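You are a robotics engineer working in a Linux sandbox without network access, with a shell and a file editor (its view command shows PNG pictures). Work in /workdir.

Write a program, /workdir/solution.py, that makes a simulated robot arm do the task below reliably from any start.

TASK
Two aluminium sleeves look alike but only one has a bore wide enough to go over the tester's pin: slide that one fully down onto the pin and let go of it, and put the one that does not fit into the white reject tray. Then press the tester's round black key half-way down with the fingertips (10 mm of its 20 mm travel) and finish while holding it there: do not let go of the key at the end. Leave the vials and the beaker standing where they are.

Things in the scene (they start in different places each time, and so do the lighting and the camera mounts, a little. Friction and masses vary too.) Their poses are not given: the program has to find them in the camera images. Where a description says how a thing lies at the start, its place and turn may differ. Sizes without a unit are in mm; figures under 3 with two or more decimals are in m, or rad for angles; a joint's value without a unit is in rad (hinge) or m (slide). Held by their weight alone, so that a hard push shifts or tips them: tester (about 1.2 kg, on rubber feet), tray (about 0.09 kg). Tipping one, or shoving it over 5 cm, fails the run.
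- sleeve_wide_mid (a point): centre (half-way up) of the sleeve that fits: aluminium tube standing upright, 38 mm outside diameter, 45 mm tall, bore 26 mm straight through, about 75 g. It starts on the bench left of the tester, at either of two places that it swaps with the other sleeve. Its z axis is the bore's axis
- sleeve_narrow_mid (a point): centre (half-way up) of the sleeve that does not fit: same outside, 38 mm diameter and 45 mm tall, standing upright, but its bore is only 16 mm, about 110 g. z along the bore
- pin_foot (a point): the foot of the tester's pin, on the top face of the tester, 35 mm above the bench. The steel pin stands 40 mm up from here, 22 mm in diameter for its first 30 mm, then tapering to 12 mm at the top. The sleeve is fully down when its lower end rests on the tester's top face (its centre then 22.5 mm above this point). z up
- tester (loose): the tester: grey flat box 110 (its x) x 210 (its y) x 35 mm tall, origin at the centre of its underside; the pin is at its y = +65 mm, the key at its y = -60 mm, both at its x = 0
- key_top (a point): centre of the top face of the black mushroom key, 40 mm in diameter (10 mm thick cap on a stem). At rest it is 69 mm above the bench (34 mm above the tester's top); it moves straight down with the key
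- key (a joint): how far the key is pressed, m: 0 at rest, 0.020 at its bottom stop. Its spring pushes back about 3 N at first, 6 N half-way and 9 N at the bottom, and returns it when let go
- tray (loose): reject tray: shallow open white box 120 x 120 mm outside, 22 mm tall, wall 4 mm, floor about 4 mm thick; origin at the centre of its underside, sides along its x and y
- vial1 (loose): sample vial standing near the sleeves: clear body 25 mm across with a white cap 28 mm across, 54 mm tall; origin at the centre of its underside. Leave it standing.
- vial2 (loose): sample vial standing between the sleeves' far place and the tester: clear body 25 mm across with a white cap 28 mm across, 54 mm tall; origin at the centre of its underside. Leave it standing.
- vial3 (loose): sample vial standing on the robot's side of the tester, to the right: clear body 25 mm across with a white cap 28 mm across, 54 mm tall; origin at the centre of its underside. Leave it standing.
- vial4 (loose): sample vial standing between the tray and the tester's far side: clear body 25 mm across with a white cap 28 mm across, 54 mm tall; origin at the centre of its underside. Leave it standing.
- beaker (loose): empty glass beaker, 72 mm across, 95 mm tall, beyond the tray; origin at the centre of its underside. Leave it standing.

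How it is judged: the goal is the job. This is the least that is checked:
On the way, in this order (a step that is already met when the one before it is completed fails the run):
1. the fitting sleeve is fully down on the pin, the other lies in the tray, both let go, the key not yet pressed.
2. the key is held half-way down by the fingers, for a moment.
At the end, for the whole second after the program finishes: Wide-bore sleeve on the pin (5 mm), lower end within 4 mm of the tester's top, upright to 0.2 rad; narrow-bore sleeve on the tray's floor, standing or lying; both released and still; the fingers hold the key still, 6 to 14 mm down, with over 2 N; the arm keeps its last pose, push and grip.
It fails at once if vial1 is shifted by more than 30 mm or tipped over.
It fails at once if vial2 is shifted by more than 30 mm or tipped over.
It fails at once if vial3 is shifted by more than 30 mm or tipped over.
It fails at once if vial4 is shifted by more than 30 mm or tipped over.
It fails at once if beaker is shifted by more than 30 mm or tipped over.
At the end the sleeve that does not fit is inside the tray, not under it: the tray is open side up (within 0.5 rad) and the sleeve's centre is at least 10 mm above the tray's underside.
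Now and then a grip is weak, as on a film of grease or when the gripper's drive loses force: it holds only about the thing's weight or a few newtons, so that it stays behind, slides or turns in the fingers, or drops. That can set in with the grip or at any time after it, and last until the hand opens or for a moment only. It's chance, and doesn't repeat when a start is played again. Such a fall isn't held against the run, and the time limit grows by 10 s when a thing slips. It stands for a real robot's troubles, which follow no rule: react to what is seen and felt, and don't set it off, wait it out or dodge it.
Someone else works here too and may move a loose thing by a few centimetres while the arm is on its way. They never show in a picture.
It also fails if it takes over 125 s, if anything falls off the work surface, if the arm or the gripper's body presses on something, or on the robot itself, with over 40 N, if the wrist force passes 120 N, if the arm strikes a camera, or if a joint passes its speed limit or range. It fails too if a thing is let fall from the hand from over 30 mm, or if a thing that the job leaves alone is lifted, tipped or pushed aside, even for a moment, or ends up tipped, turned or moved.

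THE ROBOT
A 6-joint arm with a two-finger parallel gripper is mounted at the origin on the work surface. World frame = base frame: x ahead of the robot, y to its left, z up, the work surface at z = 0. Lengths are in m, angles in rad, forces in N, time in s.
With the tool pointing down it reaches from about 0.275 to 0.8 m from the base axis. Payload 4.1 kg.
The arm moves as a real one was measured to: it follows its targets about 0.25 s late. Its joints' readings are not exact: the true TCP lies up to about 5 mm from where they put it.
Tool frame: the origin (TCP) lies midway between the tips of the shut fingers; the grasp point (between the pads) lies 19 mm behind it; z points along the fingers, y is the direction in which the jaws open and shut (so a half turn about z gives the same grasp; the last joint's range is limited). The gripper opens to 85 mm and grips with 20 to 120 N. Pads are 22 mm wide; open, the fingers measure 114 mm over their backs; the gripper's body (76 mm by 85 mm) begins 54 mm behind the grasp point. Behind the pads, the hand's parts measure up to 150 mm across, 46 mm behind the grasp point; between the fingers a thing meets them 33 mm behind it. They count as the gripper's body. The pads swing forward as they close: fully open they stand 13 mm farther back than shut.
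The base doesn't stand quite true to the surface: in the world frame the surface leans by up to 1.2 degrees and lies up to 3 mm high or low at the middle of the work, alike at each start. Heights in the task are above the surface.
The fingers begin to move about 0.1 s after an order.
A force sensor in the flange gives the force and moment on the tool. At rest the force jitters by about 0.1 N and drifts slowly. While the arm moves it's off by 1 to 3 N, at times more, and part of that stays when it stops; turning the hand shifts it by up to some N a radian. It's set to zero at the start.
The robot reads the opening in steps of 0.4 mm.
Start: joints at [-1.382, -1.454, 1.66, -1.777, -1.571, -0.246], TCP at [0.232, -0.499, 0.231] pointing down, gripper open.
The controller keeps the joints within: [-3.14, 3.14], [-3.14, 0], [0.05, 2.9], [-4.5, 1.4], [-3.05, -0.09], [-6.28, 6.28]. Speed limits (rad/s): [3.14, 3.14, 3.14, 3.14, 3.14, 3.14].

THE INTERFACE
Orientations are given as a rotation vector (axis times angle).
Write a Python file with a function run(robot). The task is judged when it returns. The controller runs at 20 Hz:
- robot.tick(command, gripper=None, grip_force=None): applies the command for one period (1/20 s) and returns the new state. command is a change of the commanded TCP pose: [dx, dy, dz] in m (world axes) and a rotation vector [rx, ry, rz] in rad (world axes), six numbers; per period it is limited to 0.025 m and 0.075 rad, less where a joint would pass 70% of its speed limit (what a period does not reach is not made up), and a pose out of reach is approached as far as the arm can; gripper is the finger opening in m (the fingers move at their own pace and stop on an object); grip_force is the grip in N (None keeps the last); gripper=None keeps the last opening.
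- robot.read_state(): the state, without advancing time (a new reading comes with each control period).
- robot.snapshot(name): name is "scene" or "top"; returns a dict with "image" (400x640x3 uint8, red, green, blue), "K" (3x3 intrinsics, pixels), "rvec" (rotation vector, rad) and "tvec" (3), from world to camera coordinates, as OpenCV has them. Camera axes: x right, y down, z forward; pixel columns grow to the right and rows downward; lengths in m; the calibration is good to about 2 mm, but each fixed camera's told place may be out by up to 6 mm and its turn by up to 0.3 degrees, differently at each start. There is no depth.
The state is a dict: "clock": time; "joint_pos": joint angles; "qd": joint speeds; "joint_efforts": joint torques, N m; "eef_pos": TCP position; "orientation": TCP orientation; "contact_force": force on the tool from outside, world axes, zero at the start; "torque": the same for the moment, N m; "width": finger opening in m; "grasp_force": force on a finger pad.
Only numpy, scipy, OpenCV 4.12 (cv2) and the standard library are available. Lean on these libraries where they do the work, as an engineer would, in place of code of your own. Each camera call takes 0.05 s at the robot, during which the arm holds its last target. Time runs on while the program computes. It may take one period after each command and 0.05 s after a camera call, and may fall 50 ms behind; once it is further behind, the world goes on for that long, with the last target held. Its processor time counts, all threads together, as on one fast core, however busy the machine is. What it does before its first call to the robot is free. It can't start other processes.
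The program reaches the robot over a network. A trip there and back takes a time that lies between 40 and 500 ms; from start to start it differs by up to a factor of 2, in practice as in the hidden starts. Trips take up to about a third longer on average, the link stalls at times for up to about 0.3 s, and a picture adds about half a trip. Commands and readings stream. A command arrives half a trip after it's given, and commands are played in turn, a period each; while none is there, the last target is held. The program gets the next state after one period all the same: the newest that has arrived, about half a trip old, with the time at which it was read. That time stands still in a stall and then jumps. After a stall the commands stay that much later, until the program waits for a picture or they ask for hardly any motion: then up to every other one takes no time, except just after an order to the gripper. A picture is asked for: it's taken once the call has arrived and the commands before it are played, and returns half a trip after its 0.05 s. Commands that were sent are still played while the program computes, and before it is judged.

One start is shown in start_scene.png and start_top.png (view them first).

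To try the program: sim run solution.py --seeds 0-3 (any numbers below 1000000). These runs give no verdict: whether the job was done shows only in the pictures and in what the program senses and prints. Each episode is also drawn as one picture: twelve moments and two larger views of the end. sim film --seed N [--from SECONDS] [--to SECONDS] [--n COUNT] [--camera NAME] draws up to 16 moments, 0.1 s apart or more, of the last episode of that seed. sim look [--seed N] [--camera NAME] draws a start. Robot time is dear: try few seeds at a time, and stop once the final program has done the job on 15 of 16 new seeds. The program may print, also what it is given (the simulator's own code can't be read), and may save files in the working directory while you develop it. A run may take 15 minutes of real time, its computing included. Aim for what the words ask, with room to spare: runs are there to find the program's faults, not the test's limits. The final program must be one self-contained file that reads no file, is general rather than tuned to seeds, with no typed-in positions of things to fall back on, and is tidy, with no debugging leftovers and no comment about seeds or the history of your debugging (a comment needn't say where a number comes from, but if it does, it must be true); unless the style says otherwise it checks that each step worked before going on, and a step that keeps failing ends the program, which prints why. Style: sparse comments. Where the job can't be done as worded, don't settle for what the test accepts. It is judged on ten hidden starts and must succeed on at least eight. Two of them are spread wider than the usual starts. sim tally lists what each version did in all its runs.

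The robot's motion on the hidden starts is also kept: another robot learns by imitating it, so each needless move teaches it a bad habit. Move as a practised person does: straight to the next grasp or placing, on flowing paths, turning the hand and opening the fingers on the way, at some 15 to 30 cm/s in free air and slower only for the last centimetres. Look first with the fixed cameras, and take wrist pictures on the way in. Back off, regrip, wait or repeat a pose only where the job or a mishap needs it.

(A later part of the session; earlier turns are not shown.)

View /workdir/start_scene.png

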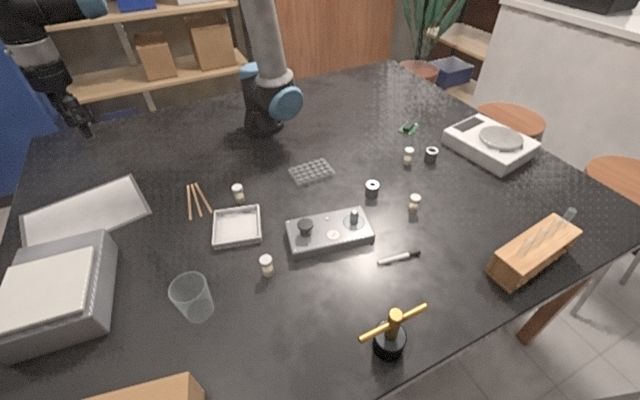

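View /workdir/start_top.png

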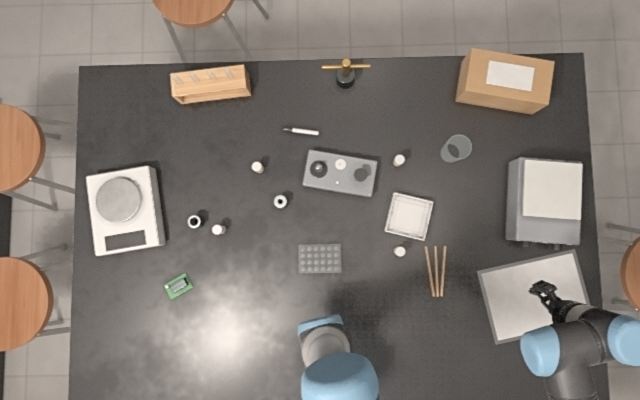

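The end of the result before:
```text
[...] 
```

```bash
cd /workdir; mkdir -p e; cat > ex_body.py <<'E'
import pickle, os
from scipy.spatial.transform import Rotation as Rot
def down(yaw): return Rot.from_euler('z',yaw)*Rot.from_euler('x',np.pi)
class Arm:
    def __init__(s,robot):
        s.r=robot; s.s=robot.read_state(); s.p=s.s['eef_pos'].copy(); s.R=Rot.from_rotvec(s.s['orientation'])
        x=s.R.as_matrix()[:,0]; s.yaw=np.arctan2(x[1],x[0]); s.log=[]; s.shots=[]
    def tick(s,p,yaw,g=None,f=None):
        R=down(yaw); s.s=s.r.tick(np.r_[p-s.p,(R*s.R.inv()).as_rotvec()],g,f); s.p=np.array(p); s.R=R; s.yaw=yaw
        s.log.append(dict(s.s,cmd=s.p.copy()))
    def go(s,p,yaw=None,v=.25,g=None,stop=None):
        yaw=s.yaw if yaw is None else yaw; p0,y0=s.p.copy(),s.yaw; p=np.array(p)
        n=int(max(np.linalg.norm(p-p0)/v*1.5,abs(yaw-y0)/.8,.3)*20)
        for i in range(1,n+1):
            u=i/n
            if stop is None:u=u*u*(3-2*u)
            s.tick(p0+(p-p0)*u,y0+(yaw-y0)*u,g)
            if stop and stop(): return
    def wait(s,n,g=None,f=None):
        for _ in range(n): s.tick(s.p,s.yaw,g,f)
    def snap(s,tag):
        d={n:s.r.snapshot(n) for n in('top','scene')}; d['s']=s.r.read_state(); d['tag']=tag; d['i']=len(s.log); s.shots.append(d); return d
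def run(robot):
    a=Arm(robot)
    try: go(a)
    finally: pickle.dump((a.log,a.shots),open(f'e/{len(os.listdir("e")):03d}.pkl','wb'))
def go(a):
    d=a.snap('start'); v=View(d['top']); w=View(d['scene']); C=np.array([.52,0]);H=(.3,.5)
    W=v.find(WIDE,C,H)[0][0]; N=[p for p,s in v.find(NARROW,C,H) if np.hypot(*(p-W)[:2])>.03][0]
    T=v.find(TESTER,C,H,np.arange(-1,1.01,.08),.004,1)[0][0]; Y=v.tray(np.array([.5,-.28]),(.2,.22))[0]
    V=[p for p,s in v.find(VIAL,C,H,count=8)[:4]]
    print(W,N,T,Y,V)
    print(w.find(WIDE,W,.02)[0],w.find(NARROW,N,.02)[0],w.find(TESTER,T,.03,[T[2]],.003,1))
    def yaw(p,ob):
        ys=np.linspace(-.4-1.57,-.4+1.57,40)
        c=[min(min(.07,np.hypot(*(o[:2]-p[:2]-s*.04*np.array([-np.sin(y),np.cos(y)])))) for o in ob for s in(1,-1))-.002*abs(y+.6) for y in ys]
        return ys[np.argmax(c)]
    for S,ob,dest in((N,V+[W],'tray'),(W,V,'pin')):
        if dest=='tray': a.go([.42,-.1,.2],-.8,g=.066)
        a.go([*S[:2],.11],yaw(S,ob),g=.066); a.wait(10); a.snap('hover')
        a.go([*S[:2],.015],v=.12); a.wait(8); a.wait(25,0.0,40); print(a.s['width'],a.s['grasp_force']); a.snap('grip')
        a.go([*S[:2],.115],v=.15)
        if dest=='tray':
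            a.go([*Y[:2],.115],-.6); a.go([*Y[:2],.032],v=.12); a.wait(15); a.snap('tray'); f0=a.s['contact_force'].copy()
            a.go([*Y[:2],.005],v=.012,stop=lambda:a.s['contact_force'][2]-f0[2]>3); a.wait(15); a.wait(12,.06); a.go([*Y[:2],.12])
        else:
            P=T[:2]+turn(T[2])[:2,:2]@[0,.065]
            a.go([*P,.115],-.6); a.go([*P,.102],v=.1); a.wait(15); a.snap('pin'); f0=a.s['contact_force'].copy()
            a.go([*P,.04],v=.012,stop=lambda:a.s['contact_force'][2]-f0[2]>5); a.wait(20); a.snap('down')
            if a.p[2]>.07: return
            a.wait(12,.06); a.go([*P,.11]); K=T[:2]+turn(T[2])[:2,:2]@[0,-.06]
            a.go([*K,.11],g=0.0);a.go([*K,.085]); a.wait(10);a.snap('key'); a.go([*K,.058],v=.025,stop=lambda:False); a.wait(25);a.snap('end')
E
cat per.py ex_body.py > ex.py; sim run ex.py --seeds 2-3; ls pics
```

```text
seed 2: ran (45.66 s, 0.3 s of it while the program computed)
  peaks (forces smoothed over 0.04 s; joint_speed as a share of its limit): {'wrist_N': 46.61, 'joint_speed': 0.21}; upsets: ['sleeve_wide was moved 19 mm at 6.6 s']
  printed:
    [5.28330323e-01 3.64321952e-01 8.02404277e-16] [ 4.10802938e-01  3.57105172e-01 -1.73391434e-15] [ 0.63884584 -0.03818308 -0.24783263] [ 0.437 -0.187 -0.25 ] [array([ 5.46554608e-01,  2.01831800e-01, -8.61923212e-17]), array([4.44777333e-01, 4.10952332e-01, 8.63484991e-17]), array([ 3.24857280e-01, -1.71278043e-01,  2.22471122e-16]), array([ 5.94026136e-01, -2.77555209e-01, -5.12424504e-16])]
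    (array([ 5.23261148e-01,  3.63577207e-01, -1.12811066e-15]), np.float32(0.8767737)) (array([ 4.07158363e-01,  3.55416668e-01, -1.17461290e-15]), np.float32(0.8626287)) [(array([ 0.63261533, -0.03654612, -0.23586117]), np.float32(0.84572303))]
    0.036384 5.04345751425717
    0.033731 36.00537447229726
seed 3: ran (51.37 s, 0.28 s of it while the program computed)
  peaks (forces smoothed over 0.04 s; joint_speed as a share of its limit): {'wrist_N': 98.78, 'joint_speed': 0.21}; upsets: ['sleeve_wide was moved 25 mm at 6.6 s']
  printed:
    [ 4.66581067e-01  4.30701937e-01 -1.70076836e-16] [ 3.88269278e-01  3.12045877e-01 -1.88277276e-15] [ 0.55231368 -0.11212897  0.04827283] [ 0.443 -0.355 -0.25 ] [array([ 4.07264185e-01,  4.10469198e-01, -1.43631409e-16]), array([6.37067202e-01, 2.49299726e-01, 1.52414269e-15]), array([ 3.40053221e-01, -1.77077395e-01, -7.68249970e-16]), array([ 6.70186864e-01, -2.39239399e-01, -3.30442849e-16])]
    (array([ 4.69762192e-01,  4.28456520e-01, -6.96514575e-16]), np.float32(0.69751996)) (array([3.94314855e-01, 3.10529588e-01, 2.43032782e-16]), np.float32(0.83595246)) [(array([ 0.55317423, -0.10873897,  0.06035526]), np.float32(0.80369496))]
    0.035626 40.946805607527494
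    0.0 0.0
seed 2 drawn, picture: /workdir/pics/film_4_2.png
seed 3 drawn, picture: /workdir/pics/film_4_3.png
2 run
film_4_2.png
film_4_3.png
look_1.png
look_2.png
look_3.png
```

View /workdir/pics/film_4_2.png

```bash
cd /workdir; cat > show.py <<'E'
import pickle,sys,cv2,numpy as np
log,shots=pickle.load(open(sys.argv[1],'rb'))
t=[np.hstack([s['top']['image'][60:330,120:480],s['scene']['image'][30:300,180:480]]) for s in shots[1:]]
while len(t)%3:t.append(t[0]*0)
cv2.imwrite('v.png',np.vstack([np.hstack(t[i:i+3]) for i in range(0,len(t),3)])[...,::-1])
print([(s['tag'],s['i']) for s in shots])
for i,s in enumerate(log):
    if i%3==0: print(i,f"{s['clock']:.2f}",(s['cmd']*1e3).round(1),((s['eef_pos']-s['cmd'])*1e3).round(1),s['contact_force'].round(1),s['torque'].round(2),round(s['width']*1e3,1),round(s['grasp_force']))
E
python3 show.py e/000.pkl
```

View /workdir/v.png

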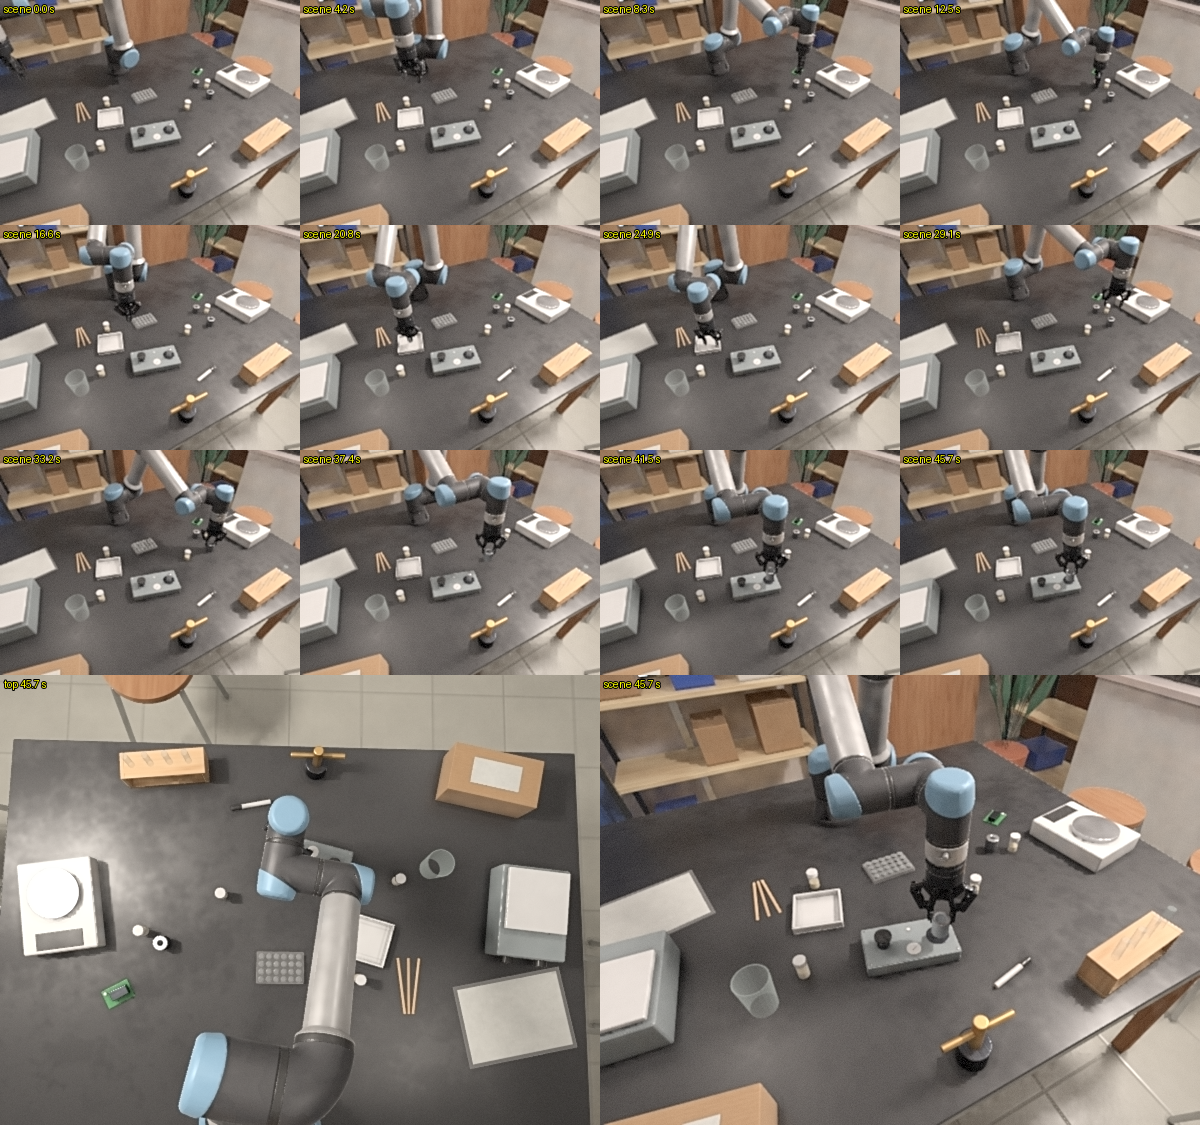

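```text
[('start', 0), ('hover', 113), ('grip', 169), ('tray', 304), ('hover', 483), ('grip', 539), ('pin', 638), ('down', 733)]
0 1.62 [ 231.9 -498.4  231.3] [-0.2 -0.4  0. ] [-0.2 -0.   0.1] [-0.  0. -0.] 85.3 0
3 1.76 [ 234.7 -492.3  230.8] [-3.1 -6.5  0.5] [-0.3 -0.   0.1] [-0.  0.  0.] 85.3 0
6 1.93 [ 240.7 -479.8  229.8] [ -9.  -19.    1.5] [-0.3  0.  -0.2] [0. 0. 0.] 85.3 0
9 2.08 [ 249.3 -461.6  228.4] [-17.6 -37.2   2.9] [-0.   0.3 -0.2] [-0.  0. -0.] 85.3 0
12 2.23 [ 260.1 -438.6  226.6] [-28.4 -60.1   4.7] [-0.1 -0.3 -0.1] [-0.01  0.01 -0.  ] 81.1 0
15 2.37 [ 272.8 -411.7  224.5] [-40.4 -85.5   6.7] [ 0.3 -0.3 -0.4] [-0.02  0.01  0.  ] 65.9 0
18 2.53 [ 286.9 -381.8  222.1] [ -51.8 -109.6    8.6] [-0.7 -1.1  0.4] [-0.04  0.02 -0.  ] 65.9 0
21 2.68 [ 302.1 -349.7  219.6] [ -61.6 -130.6   10.3] [-0.3 -0.9 -1.8] [-0.05  0.04  0.01] 65.9 0
24 2.83 [ 317.9 -316.3  217. ] [ -69.2 -147.2   11.6] [-0.1 -0.4  0.3] [-0.04  0.02 -0.01] 65.9 0
27 2.99 [ 333.8 -282.5  214.3] [ -74.1 -158.1   12.6] [-0.6 -0.7 -0.7] [-0.04  0.01  0.  ] 65.9 0
30 3.14 [ 349.6 -249.1  211.7] [ -77.4 -165.6   13.2] [-1.5 -0.1 -0.3] [-0.03  0.01  0.  ] 65.9 0
33 3.27 [ 364.7 -217.   209.2] [ -80.2 -172.    13.7] [-0.1  0.6 -1.2] [-0.01  0.02 -0.01] 65.9 0
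36 3.42 [ 378.9 -187.1  206.8] [ -80.3 -172.5   13.8] [-0.9  0.  -0.2] [-0.02  0.01 -0.01] 65.9 0
39 3.54 [ 391.6 -160.2  204.7] [ -80.  -172.3   13.8] [-1.6  1.3 -0.5] [-0.    0.01 -0.01] 65.9 0
42 3.73 [ 402.4 -137.2  202.9] [ -70.6 -152.7   12.1] [-0.1 -0.6  1. ] [ 0.01 -0.    0.  ] 65.9 0
45 3.87 [ 411.  -119.   201.5] [ -65.2 -141.4   11.2] [-0.8  0.6 -0.9] [ 0.01 -0.   -0.01] 65.9 0
48 4.03 [ 416.9 -106.5  200.5] [ -55.2 -120.1    9.5] [ 0.3 -1.3 -0.5] [ 0.01 -0.    0.  ] 65.9 0
51 4.17 [ 419.8 -100.4  200. ] [-43.9 -96.    7.6] [ 0.7  0.3 -1. ] [ 0.02 -0.01 -0.  ] 65.9 0
54 4.33 [419.9 -98.1 199.6] [-30.6 -69.5   5.7] [-0.9 -2.2 -1.6] [ 0.02 -0.   -0.01] 65.9 0
57 4.47 [419.1 -88.5 197.5] [-19.6 -56.8   6.1] [-0.4  1.   0.4] [ 0.04 -0.02 -0.  ] 65.9 0
60 4.61 [417.8 -71.7 193.8] [-10.3 -56.1   8.3] [ 0.1  0.5 -0.4] [ 0.04 -0.02 -0.  ] 65.9 0
63 4.77 [416.1 -48.9 188.8] [ -1.7 -63.8  12.2] [-1.3  0.3 -1. ] [ 0.05 -0.02 -0.01] 65.9 0
66 4.92 [413.9 -21.2 182.8] [  4.1 -83.   17.5] [ 0.  -0.1 -1.6] [ 0.01 -0.01 -0.  ] 65.9 0
69 5.08 [411.5  10.5 175.9] [   7.7 -109.    23.6] [ 1.1 -1.4 -0.4] [-0.03 -0.01  0.  ] 65.9 0
72 5.22 [408.8  45.  168.3] [  10.2 -134.9   29.3] [-0.7 -1.5 -0.7] [-0.04  0.    0.01] 65.9 0
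75 5.38 [406.   81.4 160.4] [  12.2 -155.4   33.9] [ 0.4 -0.8 -0.3] [-0.04 -0.01 -0.01] 65.9 0
78 5.54 [403.2 118.4 152.3] [  13.5 -168.7   36.9] [ 0.8 -0.7 -2. ] [-0.03  0.   -0.01] 65.9 0
81 5.69 [400.4 155.  144.3] [  14.5 -178.7   39.1] [-0.8  0.1  0.5] [-0.03 -0.01 -0.  ] 65.9 0
84 5.82 [397.6 190.3 136.6] [  15.5 -188.6   41.2] [ 0.5 -0.8 -1. ] [-0.02 -0.01  0.  ] 65.9 0
87 5.99 [395.1 223.  129.4] [  15.4 -182.4   39.8] [-1.6  0.3 -0.5] [-0.01 -0.    0.  ] 65.9 0
90 6.12 [392.9 252.2 123.1] [  15.5 -182.1   39.8] [ 0.3 -1.6 -0.1] [-0. -0. -0.] 65.9 0
93 6.29 [391.  276.8 117.7] [  14.2 -164.2   35.9] [-1.1  0.9 -0.4] [-0. -0.  0.] 65.9 0
96 6.42 [389.5 295.7 113.6] [  13.4 -152.9   33.5] [ 0.5  0.5 -1.4] [ 0.01 -0.   -0.01] 65.9 0
99 6.58 [388.6 307.8 110.9] [  11.4 -127.8   28.1] [-0.6  0.3  0.2] [ 0.02 -0.01 -0.01] 65.9 0
102 6.72 [388.3 312.  110. ] [   9.1 -100.9   22.2] [-0.6  0.6 -0.9] [ 0.02 -0.   -0.01] 65.9 0
105 6.88 [388.3 312.  110. ] [  6.4 -69.3  15.3] [-0.8 -0.  -1.1] [ 0.04 -0.01 -0.  ] 65.9 0
108 7.01 [388.3 312.  110. ] [  4.4 -46.4  10.3] [ 0.9 -0.2 -1.1] [ 0.04  0.01 -0.  ] 65.9 0
111 7.19 [388.3 312.  110. ] [  2.2 -21.9   4.9] [-0.5 -0.2 -0.9] [ 0.05  0.   -0.  ] 65.9 0
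114 8.97 [388.3 312.  108. ] [-0. -0.  2.] [-0.2 -0.5 -0.7] [ 0.   -0.   -0.01] 65.9 0
117 9.14 [388.3 312.   98.5] [-0.  -0.  11.5] [-0.4 -0.5 -0.8] [ 0.01 -0.   -0.01] 65.9 0
120 9.29 [388.3 312.   83.5] [-0.  -0.  26.5] [-0.4 -0.3 -0.5] [ 0.   -0.01 -0.01] 65.9 0
123 9.39 [388.3 312.   65.6] [-0.   0.  44.4] [-0.3 -0.3 -0.7] [ 0.01 -0.01 -0.01] 65.9 0
126 9.59 [388.3 312.   47.3] [ 0.   0.  62.2] [-0.7 -0.4  0.2] [ 0.01 -0.01 -0.01] 65.9 0
129 9.73 [388.3 312.   31. ] [ 0.1  0.1 74.8] [-0.2 -0.6  0.4] [ 0.    0.   -0.01] 65.9 0
132 9.88 [388.3 312.   19.4] [ 0.2  0.1 77.1] [ 0.2 -0.6  0.8] [ 0.01 -0.01  0.  ] 65.9 0
135 10.04 [388.3 312.   15. ] [ 0.3  0.1 66.6] [-0.6  1.2 -0.7] [ 0.02 -0.   -0.01] 65.9 0
138 10.19 [388.3 312.   15. ] [ 0.3  0.1 49.7] [-0.5  0.5 -0.6] [ 0.01 -0.01 -0.  ] 65.9 0
141 10.32 [388.3 312.   15. ] [ 0.3  0.1 35.9] [-1.  -1.2 -0.5] [-0.    0.   -0.01] 65.9 0
144 10.48 [388.3 312.   15. ] [ 0.2  0.1 19.6] [-1.4 -0.  -0.8] [ 0.01 -0.   -0.01] 65.9 0
147 10.59 [388.3 312.   15. ] [ 0.1  0.  11.1] [-0.7 -0.1 -0.8] [ 0.01 -0.   -0.01] 65.9 0
150 10.78 [388.3 312.   15. ] [-0.  -0.   2.9] [-0.8  0.2 -0.8] [ 0.01 -0.    0.  ] 65.9 0
153 10.94 [388.3 312.   15. ] [-0.  -0.   0.8] [-0.4 -0.2 -0. ] [ 0.   -0.01 -0.01] 65.9 0
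156 11.09 [388.3 312.   15. ] [-0.   0.   0.2] [-0.4  0.1 -0.6] [ 0.02 -0.01  0.  ] 64.4 0
159 11.24 [388.3 312.   15. ] [0.  0.  0.1] [0.9 1.5 0.9] [ 0.21 -0.25 -0.01] 42.8 0
162 11.39 [388.3 312.   15. ] [0.2 0.1 0.3] [-0.5 -0.2  3.6] [-0.03  0.06 -0.  ] 35.6 41
165 11.53 [388.3 312.   15. ] [0.2 0.1 0.3] [-0.8 -0.   3.6] [-0.05  0.1  -0.  ] 35.6 41
168 11.68 [388.3 312.   15. ] [0.2 0.1 0.3] [-0.7 -0.1  3.4] [-0.05  0.11 -0.  ] 35.6 41
171 13.43 [388.3 312.   21.1] [ 0.2  0.1 -5.8] [-1.   0.1  3.8] [-0.05  0.11 -0.  ] 35.6 41
174 13.62 [388.3 312.   36.6] [  0.2   0.1 -21.3] [-0.8 -0.2  3.8] [-0.05  0.12 -0.  ] 35.6 41
177 13.75 [388.3 312.   57.5] [  0.2   0.1 -42.3] [-0.6 -0.1  3.8] [-0.05  0.12 -0.  ] 35.6 41
180 13.91 [388.3 312.   79.8] [  0.2   0.1 -64.5] [0.1 0.4 1.8] [ 0.06 -0.1  -0.01] 35.6 41
183 14.04 [388.3 312.   99.4] [ -0.1  -0.1 -83.1] [-1.1  0.5 -2.2] [ 0. -0.  0.] 35.6 40
186 14.20 [388.3 312.  112.2] [ -0.1  -0.1 -88.7] [-0.5  0.2 -3.4] [ 0.01 -0.01  0.01] 35.6 40
189 14.35 [388.3 311.7 115. ] [  0.    0.3 -77.5] [ 0.3 -0.2 -2.8] [ 0.   -0.   -0.01] 35.6 40
192 14.52 [388.7 307.2 115. ] [ -0.1   5.  -56.2] [-0.9  0.5 -1.9] [ 0.01 -0.   -0.01] 35.6 40
195 14.65 [389.5 297.6 115. ] [ -0.8  14.6 -38.3] [-0.1 -1.2 -1.5] [ 0.01 -0.    0.  ] 35.6 40
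198 14.78 [390.6 283.4 115. ] [ -2.   28.8 -22.9] [-0.3 -0.  -1.4] [ 0.   -0.01 -0.  ] 35.6 40
201 14.97 [392.1 264.9 115. ] [-3.6 47.2 -7.2] [-1.2  0.7 -1.7] [ 0.01  0.   -0.01] 35.6 40
204 15.08 [394.  242.7 115. ] [-5.5 68.7 -3.1] [-1.1 -0.5 -1.8] [ 0.03 -0.    0.  ] 35.6 40
207 15.27 [396.1 217.  115. ] [-7.3 89.2 -0.8] [-0.9  0.2 -1.8] [ 0.05 -0.01  0.  ] 35.6 40
210 15.42 [398.4 188.5 115. ] [ -8.9 108.8  -0.3] [-0.   1.2 -2.1] [ 0.03  0.01 -0.  ] 35.6 40
213 15.54 [401.  157.3 115. ] [-1.05e+01  1.29e+02 -1.00e-01] [ 0.3  0.4 -1.8] [ 0.04 -0.01 -0.01] 35.6 40
216 15.71 [403.7 124.1 115. ] [-11.5 143.1  -0. ] [ 0.9  0.2 -1.8] [ 0.05 -0.01  0.  ] 35.6 40
219 15.83 [406.6  89.2 115. ] [-12.8 160.5   0. ] [-0.9  0.6 -2.9] [ 0.04 -0.   -0.  ] 35.6 40
222 15.99 [409.5  53.  115. ] [-13.5 171.    0. ] [ 0.5 -0.6 -3.3] [ 0.03 -0.   -0.  ] 35.6 40
225 16.15 [412.6  16.  115. ] [-1.390e+01  1.789e+02  1.000e-01] [-0.6  0.7 -2.3] [ 0.03  0.   -0.01] 35.6 40
228 16.30 [415.6 -21.5 115. ] [-1.440e+01  1.861e+02  1.000e-01] [-0.5 -0.1 -0.1] [ 0.04 -0.01  0.  ] 35.6 40
231 16.45 [418.7 -58.9 115. ] [-14.6 191.    0. ] [-0.9  0.9 -1.8] [ 0.02  0.   -0.  ] 35.6 40
234 16.58 [421.7 -96.  115. ] [-15.  197.7   0. ] [-1.3  1.1 -1.1] [ 0.02 -0.    0.  ] 35.6 40
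237 16.75 [ 424.7 -132.1  115. ] [-14.6 194.4  -0. ] [ 0.3 -0.7 -2.3] [ 0.01  0.   -0.01] 35.6 40
240 16.92 [ 427.6 -167.1  115. ] [-1.400e+01  1.887e+02 -1.000e-01] [-1.   2.5 -1.7] [ 0.01  0.   -0.  ] 35.6 40
243 17.06 [ 430.3 -200.3  115. ] [-1.390e+01  1.869e+02 -1.000e-01] [-0.3  1.5 -0.3] [ 0.   -0.01  0.01] 35.6 40
246 17.20 [ 432.9 -231.4  115. ] [-13.5 182.9  -0. ] [ 0.3  1.  -2.3] [ 0.   -0.01 -0.  ] 35.6 40
249 17.35 [ 435.2 -260.   115. ] [-12.9 174.6   0. ] [-0.  -0.7 -1.8] [-0.   -0.   -0.01] 35.6 40
252 17.50 [ 437.3 -285.6  115. ] [-1.21e+01  1.64e+02  1.00e-01] [-0.6 -0.4 -2.9] [-0.02 -0.01 -0.01] 35.6 40
255 17.66 [ 439.1 -307.9  115. ] [-1.100e+01  1.493e+02  1.000e-01] [ 0.2 -1.3 -1.8] [-0.02 -0.01 -0.01] 35.6 40
258 17.82 [ 440.6 -326.3  115. ] [ -9.8 132.5   0.2] [-0.6  1.2 -1.7] [-0.01  0.01 -0.01] 35.6 40
261 17.96 [ 441.8 -340.6  115. ] [ -8.6 117.    0.2] [-1.4 -0.1 -1.4] [-0.03  0.01 -0.  ] 35.6 40
264 18.11 [ 442.6 -350.2  115. ] [-7.2 97.6  0.2] [-1.5 -1.2 -2.9] [-0.03 -0.   -0.01] 35.6 40
267 18.26 [ 443.  -354.7  115. ] [-5.6 75.9  0.1] [ 0.8  1.1 -2.5] [-0.03 -0.   -0.  ] 35.6 40
270 18.42 [ 443.  -355.   112.7] [-3.8 52.2  2.4] [-1.9  0.5 -1.5] [-0.03  0.   -0.  ] 35.6 40
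273 18.56 [ 443. -355.  102.] [-2.5 34.2 13. ] [ 0.1  0.6 -2.1] [-0.04 -0.01 -0.  ] 35.6 40
276 18.68 [ 443.  -355.    85.8] [-1.6 21.4 29.2] [-0.9  0.7 -2.4] [-0.04  0.01  0.  ] 35.6 40
279 18.87 [ 443.  -355.    67.3] [-0.6  8.3 47.7] [-1.2  0.1 -1.4] [-0.05 -0.   -0.01] 35.6 40
282 18.98 [ 443.  -355.    49.9] [-0.3  3.7 64.9] [-1.   0.3 -1.3] [-0.04 -0.   -0.01] 35.6 40
285 19.17 [ 443. -355.   37.] [-0.1  0.9 73.9] [-0.1 -0.4 -1.7] [-0.01 -0.   -0.01] 35.6 40
288 19.27 [ 443. -355.   32.] [ 0.   0.4 73.1] [-1.2 -0.1 -0.1] [-0.02  0.01 -0.01] 35.6 40
291 19.43 [ 443. -355.   32.] [ 0.1 -0.  58.3] [-0.9 -0.2 -1. ] [-0.01  0.   -0.  ] 35.6 40
294 19.62 [ 443. -355.   32.] [ 0.1 -0.2 37.7] [-0.3 -0.2 -1.4] [-0.01 -0.   -0.  ] 35.6 40
297 19.74 [ 443. -355.   32.] [ 0.1 -0.1 23.9] [-0.   0.2 -1.2] [-0.01 -0.    0.  ] 35.6 40
300 19.90 [ 443. -355.   32.] [-0.  -0.  10.1] [-0.7  0.4 -1.4] [-0.01 -0.01 -0.  ] 35.6 40
303 20.05 [ 443. -355.   32.] [-0.1  0.1  3.3] [-1.   0.1 -1.8] [ 0.    0.01 -0.01] 35.6 40
306 21.83 [ 443.  -355.    30.8] [-0.1  0.1  1.1] [-1.2 -0.1 -1.3] [-0.01  0.02 -0.  ] 35.6 40
309 21.98 [ 443.  -355.    29.6] [-0.   0.1  2.3] [-0.9 -0.3 -1.6] [-0.01  0.   -0.01] 35.6 40
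312 22.14 [ 443.  -355.    28.4] [-0.1  0.1  3.5] [-1.  -0.1 -1.9] [-0.01  0.01 -0.01] 35.6 40
315 22.28 [ 443.  -355.    27.2] [-0.1  0.1  4.7] [-1.   0.4 -1.4] [-0.    0.01 -0.01] 35.6 40
318 22.42 [ 443. -355.   26.] [-0.   0.1  5.5] [-1.2  0.  -1.2] [-0.    0.01 -0.  ] 35.6 40
321 22.57 [ 443.  -355.    24.7] [-0.1  0.1  5.8] [-0.8 -0.1 -1.5] [-0.01  0.01 -0.  ] 35.6 40
324 22.72 [ 443.  -355.    23.5] [-0.1  0.1  6. ] [-0.5  0.1 -1.1] [-0.01 -0.    0.  ] 35.6 40
327 22.87 [ 443.  -355.    22.3] [-0.1  0.1  6.1] [-0.6  0.4 -2. ] [ 0.    0.01 -0.  ] 35.6 40
330 23.02 [ 443.  -355.    21.1] [-0.1  0.1  6.1] [-0.   0.1 -1.6] [ 0.   -0.01  0.  ] 35.6 40
333 23.18 [ 443.  -355.    19.9] [-0.1  0.1  6. ] [-0.2  0.3 -0.7] [ 0.  0. -0.] 35.6 40
336 23.34 [ 443.  -355.    18.7] [-0.1  0.1  6. ] [ 0.3 -0.2 -1.4] [-0.01 -0.   -0.01] 35.6 40
339 23.48 [ 443.  -355.    17.5] [ 0.  -0.   6.3] [-1.   1.7  5.5] [ 0.28  0.29 -0.02] 35.6 41
342 23.62 [ 443.  -355.    17.5] [ 0.4 -0.5  6.1] [-2.   3.4 18.4] [ 0.72  0.83 -0.03] 35.6 43
345 23.77 [ 443.  -355.    17.5] [ 0.8 -1.1  5.9] [-4.1  5.  32.8] [ 1.18  1.34 -0.04] 36.0 44
348 23.93 [ 443.  -355.    17.5] [ 1.3 -1.7  5.7] [-5.6  7.1 48.1] [ 1.77  1.93 -0.02] 36.0 46
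351 24.09 [ 443.  -355.    17.5] [ 1.7 -2.2  5.5] [-7.9  9.7 63.3] [ 2.5   2.57 -0.01] 36.0 48
354 24.22 [ 443.  -355.    17.5] [ 2.  -2.6  5.3] [-10.   10.9  69.6] [2.85 2.81 0.02] 36.0 48
357 24.38 [ 443.  -355.    17.5] [ 2.2 -2.7  5.2] [-9.5 11.2 72. ] [2.73 2.68 0.05] 36.0 48
360 24.53 [ 443.  -355.    17.5] [ 2.2 -2.7  5.2] [-9.8 11.7 73.1] [2.9  2.82 0.04] 36.0 48
363 24.67 [ 443.  -355.    17.5] [ 2.2 -2.7  5.2] [-10.1  11.6  73.3] [2.96 2.87 0.04] 36.0 48
366 24.79 [ 443.  -355.    17.5] [ 2.2 -2.7  5.2] [-10.8  11.7  73.5] [2.98 2.9  0.05] 36.0 48
369 24.98 [ 443.  -355.    33.5] [  0.1  -0.1 -15.4] [-0.8  1.2 -1.3] [0.04 0.03 0.  ] 50.4 0
372 25.13 [ 443.  -355.    68.7] [  0.   -0.  -51.2] [-0.4  0.7 -0.4] [ 0.01  0.01 -0.  ] 59.9 0
375 25.27 [ 443. -355.  104.] [ -0.   -0.  -86.5] [-0.3  0.6 -0.3] [0.01 0.   0.  ] 59.9 0
378 25.43 [ 443. -355.  120.] [  -0.    -0.  -102.5] [-0.4  0.7  0.1] [ 0.01  0.01 -0.01] 59.9 0
381 25.57 [ 443.1 -352.7  120. ] [  -0.2   -2.2 -100.7] [-0.4  0.8 -1. ] [ 0.01  0.01 -0.  ] 59.9 0
384 25.74 [ 443.3 -345.8  119.9] [ -0.3  -9.2 -82.9] [-1.2  1.5 -1.9] [ 0.02  0.02 -0.01] 59.9 0
387 25.89 [ 443.6 -334.8  119.7] [ -0.2 -20.8 -53.7] [-0.9  0.1  0.2] [0.01 0.01 0.  ] 59.9 0
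390 26.02 [ 444.1 -319.9  119.6] [ -0.4 -36.  -26.9] [-0.4  0.5 -1.2] [-0.01  0.   -0.  ] 59.9 0
393 26.18 [ 444.6 -301.4  119.3] [ -1.2 -53.8  -8.9] [0.8 0.4 0.2] [-0.01  0.    0.  ] 65.9 0
396 26.32 [ 445.3 -279.6  119. ] [ -2.  -72.9  -2.1] [-0.  -0.2 -0.8] [-0.03  0.02  0.  ] 65.9 0
399 26.49 [ 446.  -254.9  118.7] [ -2.7 -90.5   0.3] [-0.8 -0.4 -0.6] [-0.03  0.01 -0.  ] 65.9 0
402 26.63 [ 446.8 -227.5  118.4] [  -3.2 -108.2    1.1] [-0.6 -0.2 -1.2] [-0.02  0.02 -0.  ] 65.9 0
405 26.78 [ 447.7 -197.8  118. ] [  -3.6 -123.9    1.5] [ 0.2  0.5 -0.7] [-0.02  0.01 -0.01] 65.9 0
408 26.93 [ 448.7 -166.   117.6] [  -3.9 -138.     1.8] [-0.2  0.1 -1.5] [-0.03  0.01 -0.01] 65.9 0
411 27.07 [ 449.7 -132.5  117.2] [  -4.2 -151.8    2. ] [-1.5 -1.1 -0.9] [-0.03  0.02 -0.  ] 65.9 0
414 27.23 [450.7 -97.5 116.7] [  -4.4 -161.5    2.2] [-0.8  0.5 -1.4] [-0.02  0.   -0.01] 65.9 0
417 27.39 [451.8 -61.5 116.3] [  -4.4 -169.2    2.3] [-0.7  1.2 -0.2] [-0.02  0.   -0.  ] 65.9 0
420 27.53 [452.9 -24.6 115.8] [  -4.6 -178.5    2.4] [-0.7 -0.5 -2.4] [0.   0.01 0.  ] 65.9 0
423 27.68 [454.   12.8 115.3] [  -4.7 -186.5    2.5] [-0.9 -1.5  0.5] [-0.01  0.   -0.01] 65.9 0
426 27.82 [455.2  50.4 114.8] [  -4.7 -193.     2.6] [-0.3 -1.4  0.7] [-0.01  0.01 -0.01] 65.9 0
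429 27.94 [456.3  87.9 114.4] [  -4.9 -201.9    2.7] [ 1.  -0.  -2.3] [-0.01  0.   -0.  ] 65.9 0
432 28.11 [457.4 125.  113.9] [  -4.7 -199.6    2.6] [ 0. -1. -1.] [-0.    0.   -0.01] 65.9 0
435 28.27 [458.5 161.3 113.4] [  -4.5 -195.5    2.5] [-1.1 -0.7 -0.9] [-0.02  0.01 -0.  ] 65.9 0
438 28.44 [459.6 196.7 113. ] [  -4.3 -189.7    2.4] [ 0.5  0.1 -0.5] [ 0.    0.01 -0.  ] 65.9 0
441 28.58 [460.6 230.7 112.5] [  -4.2 -188.5    2.4] [-1.4 -0.2 -2.2] [ 0.01  0.01 -0.01] 65.9 0
444 28.73 [461.6 263.1 112.1] [  -4.1 -183.5    2.4] [-0.4 -0.5 -0.7] [ 0.01  0.01 -0.  ] 65.9 0
447 28.89 [462.5 293.5 111.7] [  -3.8 -175.     2.3] [-1.1  1.1 -1.1] [0.   0.01 0.  ] 65.9 0
450 29.02 [463.3 321.7 111.4] [  -3.8 -172.9    2.3] [ 0.5 -0.4 -0.9] [ 0.01  0.01 -0.  ] 65.9 0
453 29.19 [464.1 347.4 111.1] [  -3.4 -157.2    2.2] [-2.5 -0.2 -1.7] [ 0.    0.01 -0.02] 65.9 0
456 29.33 [464.8 370.2 110.8] [  -3.2 -147.8    2.1] [-0.6 -2.1  1.7] [ 0.01  0.01 -0.01] 65.9 0
459 29.48 [465.4 389.8 110.5] [  -2.9 -134.7    2. ] [-1.1  1.2 -0.2] [0.02 0.01 0.  ] 65.9 0
462 29.62 [465.8 405.9 110.3] [  -2.7 -123.4    1.8] [-1.6  0.4 -1.4] [0.02 0.   0.  ] 65.9 0
465 29.78 [466.2 418.3 110.2] [  -2.2 -103.8    1.6] [-0.9  0.4 -2.1] [ 0.02  0.01 -0.01] 65.9 0
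468 29.93 [466.5 426.6 110.1] [ -1.8 -86.    1.3] [ 0.3 -0.6  0.5] [ 0.03 -0.    0.  ] 65.9 0
471 30.08 [466.6 430.4 110. ] [ -1.4 -66.5   1. ] [-1.2  0.8 -1.1] [ 0.02  0.02 -0.  ] 65.9 0
474 30.23 [466.6 430.7 110. ] [ -0.9 -46.5   0.7] [-2.1 -0.4  0.5] [ 0.03  0.01 -0.01] 65.9 0
477 30.38 [466.6 430.7 110. ] [ -0.6 -30.5   0.5] [-1.1 -0.7 -0. ] [0.03 0.   0.  ] 65.9 0
480 30.54 [466.6 430.7 110. ] [ -0.3 -16.    0.3] [-0.8 -1.1 -1.1] [ 0.02  0.01 -0.01] 65.9 0
483 32.36 [466.6 430.7 109.5] [-0.  -0.   0.5] [-1.5 -0.2 -0.7] [-0.    0.01 -0.  ] 65.9 0
486 32.50 [466.6 430.7 102.4] [-0.   0.   7.6] [-1.3 -0.3 -0.6] [ 0.    0.01 -0.  ] 65.9 0
489 32.68 [466.6 430.7  89. ] [-0. -0. 21.] [-1.1 -0.1 -0.1] [ 0.01  0.01 -0.01] 65.9 0
492 32.82 [466.6 430.7  71.7] [ 0.   0.  38.3] [-1.2 -0.  -0.6] [0.   0.01 0.01] 65.9 0
495 32.96 [466.6 430.7  53.3] [ 0.  -0.  56.7] [-1.1 -0.2 -0.2] [-0.01  0.01 -0.  ] 65.9 0
498 33.12 [466.6 430.7  36. ] [ 0.1  0.  71.4] [-2.1  0.2  0.5] [0.01 0.   0.01] 65.9 0
501 33.27 [466.6 430.7  22.6] [ 0.1  0.1 77.6] [-1.2 -0.1  0.3] [0.   0.01 0.  ] 65.9 0
504 33.42 [466.6 430.7  15.5] [ 0.2  0.1 71.3] [-1.3 -1.3 -0.6] [ 0.    0.02 -0.  ] 65.9 0
507 33.58 [466.6 430.7  15. ] [ 0.2  0.1 55.3] [-0.9 -0.4  0.3] [0.   0.01 0.01] 65.9 0
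510 33.73 [466.6 430.7  15. ] [ 0.2  0.1 40.1] [ 0.1  0.5 -0.4] [ 0.01  0.01 -0.  ] 65.9 0
513 33.88 [466.6 430.7  15. ] [ 0.2  0.1 23.8] [-1.7  0.4 -0.6] [ 0.01  0.01 -0.  ] 65.9 0
516 34.03 [466.6 430.7  15. ] [ 5.   4.1 18.8] [ 5.7  8.9 84.1] [ 6.1  -1.97 -0.26] 65.9 42
519 34.17 [466.6 430.7  15. ] [ 5.9  4.3 13.7] [-0.3 -1.6 -0.3] [-0.12  0.06  0.02] 65.9 0
522 34.31 [466.6 430.7  15. ] [ 0.  -0.   1.8] [-0.9 -0.1 -1.2] [ 0.01  0.02 -0.  ] 65.9 0
525 34.47 [466.6 430.7  15. ] [-0.  -0.   0.4] [-1.3  0.4 -0.1] [ 0.01  0.01 -0.  ] 65.9 0
528 34.60 [466.6 430.7  15. ] [0.  0.  0.1] [-1.   0.3 -0.5] [0.01 0.   0.01] 55.3 0
531 34.76 [466.6 430.7  15. ] [0.  0.  0.1] [-0.7  0.4 -0.7] [ 0.06 -0.03 -0.01] 31.5 0
534 34.89 [466.6 430.7  15. ] [0. 0. 0.] [-1.   0.7 -0.2] [ 0.04 -0.    0.  ] 11.4 0
537 35.08 [466.6 430.7  15. ] [-0. -0. -0.] [-1.4  0.1 -0.7] [0.01 0.01 0.01] 0.0 0
540 36.85 [466.6 430.7  17.8] [-0.   0.  -2.8] [-1.2  0.1 -0.6] [-0.    0.01 -0.  ] 0.0 0
543 37.00 [466.6 430.7  30.6] [ -0.    0.  -15.6] [-1.6 -0.1 -0.6] [ 0.01  0.   -0.01] 0.0 0
546 37.14 [466.6 430.7  50.2] [  0.    0.  -35.2] [-1.1 -0.2 -0.8] [ 0.    0.01 -0.01] 0.0 0
549 37.29 [466.6 430.7  72.5] [  0.    0.  -57.5] [-1.  -0.  -0.4] [ 0.01  0.01 -0.  ] 0.0 0
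552 37.47 [466.6 430.7  93.4] [ -0.1  -0.  -78. ] [-0.3 -0.2 -0.5] [0.01 0.01 0.  ] 0.0 0
555 37.60 [466.6 430.7 108.9] [ -0.1  -0.1 -89.6] [-1.5 -0.9 -0.8] [-0.    0.   -0.01] 0.0 0
558 37.75 [466.6 430.7 115. ] [ -0.   -0.  -84.6] [-0.9  0.4 -1.5] [ 0.01  0.02 -0.  ] 0.0 0
561 37.91 [467.2 427.  115. ] [ -0.5   3.8 -66.2] [-0.4  0.6 -1. ] [0.   0.01 0.  ] 0.0 0
564 38.05 [469.  416.4 115. ] [ -2.2  14.5 -46.8] [-0.2 -0.6  0.1] [ 0.    0.01 -0.  ] 0.0 0
567 38.22 [471.9 399.8 115. ] [ -5.   31.2 -25. ] [-0.9 -0.5 -0.4] [-0.    0.01  0.  ] 0.0 0
570 38.34 [475.7 377.8 115. ] [ -8.8  53.1 -12.4] [-2.1  0.8 -0.8] [0.   0.01 0.  ] 0.0 0
573 38.49 [480.3 351.3 115. ] [-13.4  79.   -4.2] [-1.5 -0.2 -0. ] [ 0.02  0.02 -0.01] 0.0 0
576 38.66 [485.5 321.2 115. ] [-18.  104.5  -1.2] [-1.1 -0.1 -0. ] [ 0.05  0.02 -0.  ] 0.0 0
579 38.80 [491.2 288.1 115. ] [-22.1 128.4  -0.4] [-2.2  0.   0.1] [0.05 0.01 0.01] 0.0 0
582 38.96 [497.3 252.9 115. ] [-2.530e+01  1.473e+02 -1.000e-01] [-2.6  1.4  0.5] [0.06 0.02 0.  ] 0.0 0
585 39.12 [503.6 216.4 115. ] [-27.5 161.6   0. ] [-1.3  1.2 -0.3] [0.05 0.02 0.  ] 0.0 0
588 39.27 [510.  179.4 115. ] [-2.930e+01  1.729e+02  1.000e-01] [ 0.2  0.8 -0.7] [ 0.02 -0.    0.01] 0.0 0
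591 39.41 [516.4 142.6 115. ] [-3.090e+01  1.828e+02  1.000e-01] [-1.5  0.5  0.2] [0.03 0.01 0.  ] 0.0 0
594 39.54 [522.5 106.9 115. ] [-3.200e+01  1.906e+02  1.000e-01] [-1.3  0.4 -0.9] [ 0.03  0.01 -0.01] 0.0 0
597 39.71 [528.4  73.1 115. ] [-3.120e+01  1.865e+02  1.000e-01] [-3.   0.2 -0.9] [ 0.01  0.01 -0.01] 0.0 0
600 39.85 [533.8  41.8 115. ] [-3.060e+01  1.839e+02  1.000e-01] [-3.5  0.2 -2.6] [0.02 0.01 0.  ] 0.0 0
603 40.01 [538.6  14.1 115. ] [-2.870e+01  1.731e+02  1.000e-01] [-1.2  0.9  0.7] [0. 0. 0.] 0.0 0
606 40.17 [542.7  -9.5 115. ] [-26.1 158.2   0. ] [-1.7 -1.4 -0.9] [ 0.    0.01 -0.01] 0.0 0
609 40.30 [545.9 -28.  115. ] [-23.9 145.    0. ] [-0.1  1.5 -1.1] [-0.    0.01  0.  ] 0.0 0
612 40.44 [548.1 -40.7 115. ] [-20.6 125.6   0. ] [-0.2  0.3 -1. ] [-0.01 -0.   -0.  ] 0.0 0
615 40.61 [549.1 -46.8 115. ] [-15.8  96.5   0. ] [-3.8 -0.9 -1. ] [-0.02 -0.    0.  ] 0.0 0
618 40.75 [549.2 -47.2 111.6] [-11.4  70.2   3.4] [-1.1 -0.1 -0.3] [-0.02 -0.01 -0.  ] 0.0 0
621 40.91 [549.2 -47.2 103. ] [-7.1 44.6 12. ] [-1.   1.3  0.6] [-0.03 -0.   -0.  ] 0.0 0
624 41.05 [549.2 -47.2 102. ] [-4.1 26.1 13. ] [-1.8  0.1 -0.7] [-0.04 -0.   -0.  ] 0.0 0
627 41.20 [549.2 -47.2 102. ] [-1.9 12.1 13. ] [ 0.3 -0.3  0.2] [-0.03 -0.01  0.  ] 0.0 0
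630 41.37 [549.2 -47.2 102. ] [-0.5  3.8 12.5] [ 0.1 -0.5 -0.4] [-0.02 -0.02  0.  ] 0.0 0
633 41.51 [549.2 -47.2 102. ] [-0.1  1.3  8.8] [-1.5 -0.  -0.2] [-0.01  0.   -0.  ] 0.0 0
636 41.62 [549.2 -47.2 102. ] [-0.1  0.5  4.5] [-0.8  0.  -0. ] [-0.    0.01 -0.  ] 0.0 0
639 43.42 [549.2 -47.2 101.2] [-0.   0.   0.8] [-0.6  0.  -0.2] [-0.   -0.   -0.01] 0.0 0
642 43.58 [549.2 -47.2 100. ] [-0. -0.  2.] [-0.4 -0.3  0.1] [-0.01  0.01 -0.01] 0.0 0
645 43.75 [549.2 -47.2  98.8] [-0.   0.   3.2] [-0.4  0.2 -0.4] [-0.01  0.   -0.01] 0.0 0
648 43.90 [549.2 -47.2  97.6] [-0.  -0.   4.4] [-0.6  0.  -0.1] [-0.  0. -0.] 0.0 0
651 44.03 [549.2 -47.2  96.4] [0.  0.  5.4] [-0.8 -0.2 -0. ] [-0.01  0.   -0.01] 0.0 0
654 44.20 [549.2 -47.2  95.2] [ 0.  -0.   5.8] [-1.1  0.2 -0.5] [ 0.01  0.   -0.01] 0.0 0
657 44.33 [549.2 -47.2  93.9] [ 0.  -0.   6.2] [-0.2  0.1  0.1] [ 0.   -0.01  0.  ] 0.0 0
660 44.49 [549.2 -47.2  92.7] [-0.  -0.   6.2] [-0.7  0.1 -0.2] [-0.    0.01 -0.02] 0.0 0
663 44.63 [549.2 -47.2  91.5] [ 0.  -0.   6.3] [-0.3  0.4 -0.4] [ 0.    0.01 -0.01] 0.0 0
666 44.80 [549.2 -47.2  90.3] [-0.   0.   6.2] [ 0.1  0.6 -0.1] [ 0.01 -0.    0.01] 0.0 0
669 44.92 [549.2 -47.2  89.1] [ 0.  -0.   6.5] [-0.6  0.1 -0.1] [ 0.01  0.01 -0.01] 0.0 0
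672 45.09 [549.2 -47.2  87.9] [-0.  -0.   6.3] [-0.7 -0.3 -0.3] [-0.    0.01 -0.01] 0.0 0
675 45.24 [549.2 -47.2  86.7] [-0.  -0.   6.3] [-0.3 -0.2 -0.1] [-0. -0.  0.] 0.0 0
678 45.39 [549.2 -47.2  85.5] [ 0.  -0.   6.3] [-0.2  0.5 -0.1] [ 0.01  0.   -0.  ] 0.0 0
681 45.55 [549.2 -47.2  84.3] [ 0.  -0.   6.2] [-0.5 -0.1 -0.2] [ 0.    0.   -0.01] 0.0 0
684 45.68 [549.2 -47.2  83.1] [-0.  -0.   6.4] [-0.4 -0.2 -0.3] [ 0.01  0.   -0.01] 0.0 0
687 45.84 [549.2 -47.2  81.9] [-0.   0.   6.3] [-0.5  0.4 -0.3] [ 0.01 -0.   -0.  ] 0.0 0
690 46.00 [549.2 -47.2  80.7] [ 0.  -0.   6.2] [-0.3 -0.   0.1] [ 0.  0. -0.] 0.0 0
693 46.14 [549.2 -47.2  79.5] [-0.   0.   6.3] [-0.8 -0.4 -0.5] [ 0.    0.01 -0.  ] 0.0 0
696 46.28 [549.2 -47.2  78.2] [-0.  -0.   6.4] [-0.5 -0.  -0.2] [-0.   -0.   -0.01] 0.0 0
699 46.45 [549.2 -47.2  77. ] [0.  0.  6.2] [-0.6 -0.3 -0.1] [-0. -0.  0.] 0.0 0
702 46.59 [549.2 -47.2  75.8] [-0.   0.   6.3] [-0.3 -0.  -0.7] [ 0. -0.  0.] 0.0 0
705 46.73 [549.2 -47.2  74.6] [-0.   0.   6.4] [-0.9 -0.   0.1] [ 0.   -0.   -0.01] 0.0 0
708 46.86 [549.2 -47.2  73.4] [-0.   0.   6.6] [-0.1 -0.1 -0.2] [ 0.   -0.01  0.  ] 0.0 0
711 47.03 [549.2 -47.2  72.2] [-0.   0.   6.4] [-0.8  0.4 -0.1] [ 0.01 -0.    0.  ] 0.0 0
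714 47.20 [549.2 -47.2  71.8] [ 0.2 -0.   6.2] [-9.7  3.3 20.9] [0.88 2.7  0.03] 0.0 11
717 47.33 [549.2 -47.2  71.8] [ 0.4 -0.   5.9] [-18.1   5.   36.1] [1.49 4.74 0.05] 0.0 18
720 47.50 [549.2 -47.2  71.8] [ 0.6 -0.   5.6] [-27.1   7.8  55.1] [2.25 7.31 0.06] 0.0 28
723 47.64 [549.2 -47.2  71.8] [ 0.8 -0.   5.3] [-35.7   9.8  72.5] [2.91 9.66 0.08] 0.0 36
726 47.76 [549.2 -47.2  71.8] [ 1.3 -0.1  5.1] [-33.4  10.   78.5] [2.97 9.04 0.07] 0.0 39
729 47.92 [549.2 -47.2  71.8] [ 1.6 -0.2  5. ] [-35.   10.9  83.9] [3.13 9.42 0.07] 0.0 42
732 48.06 [549.2 -47.2  71.8] [ 1.7 -0.2  5. ] [-35.5  11.   85.4] [3.18 9.5  0.08] 0.0 43
```

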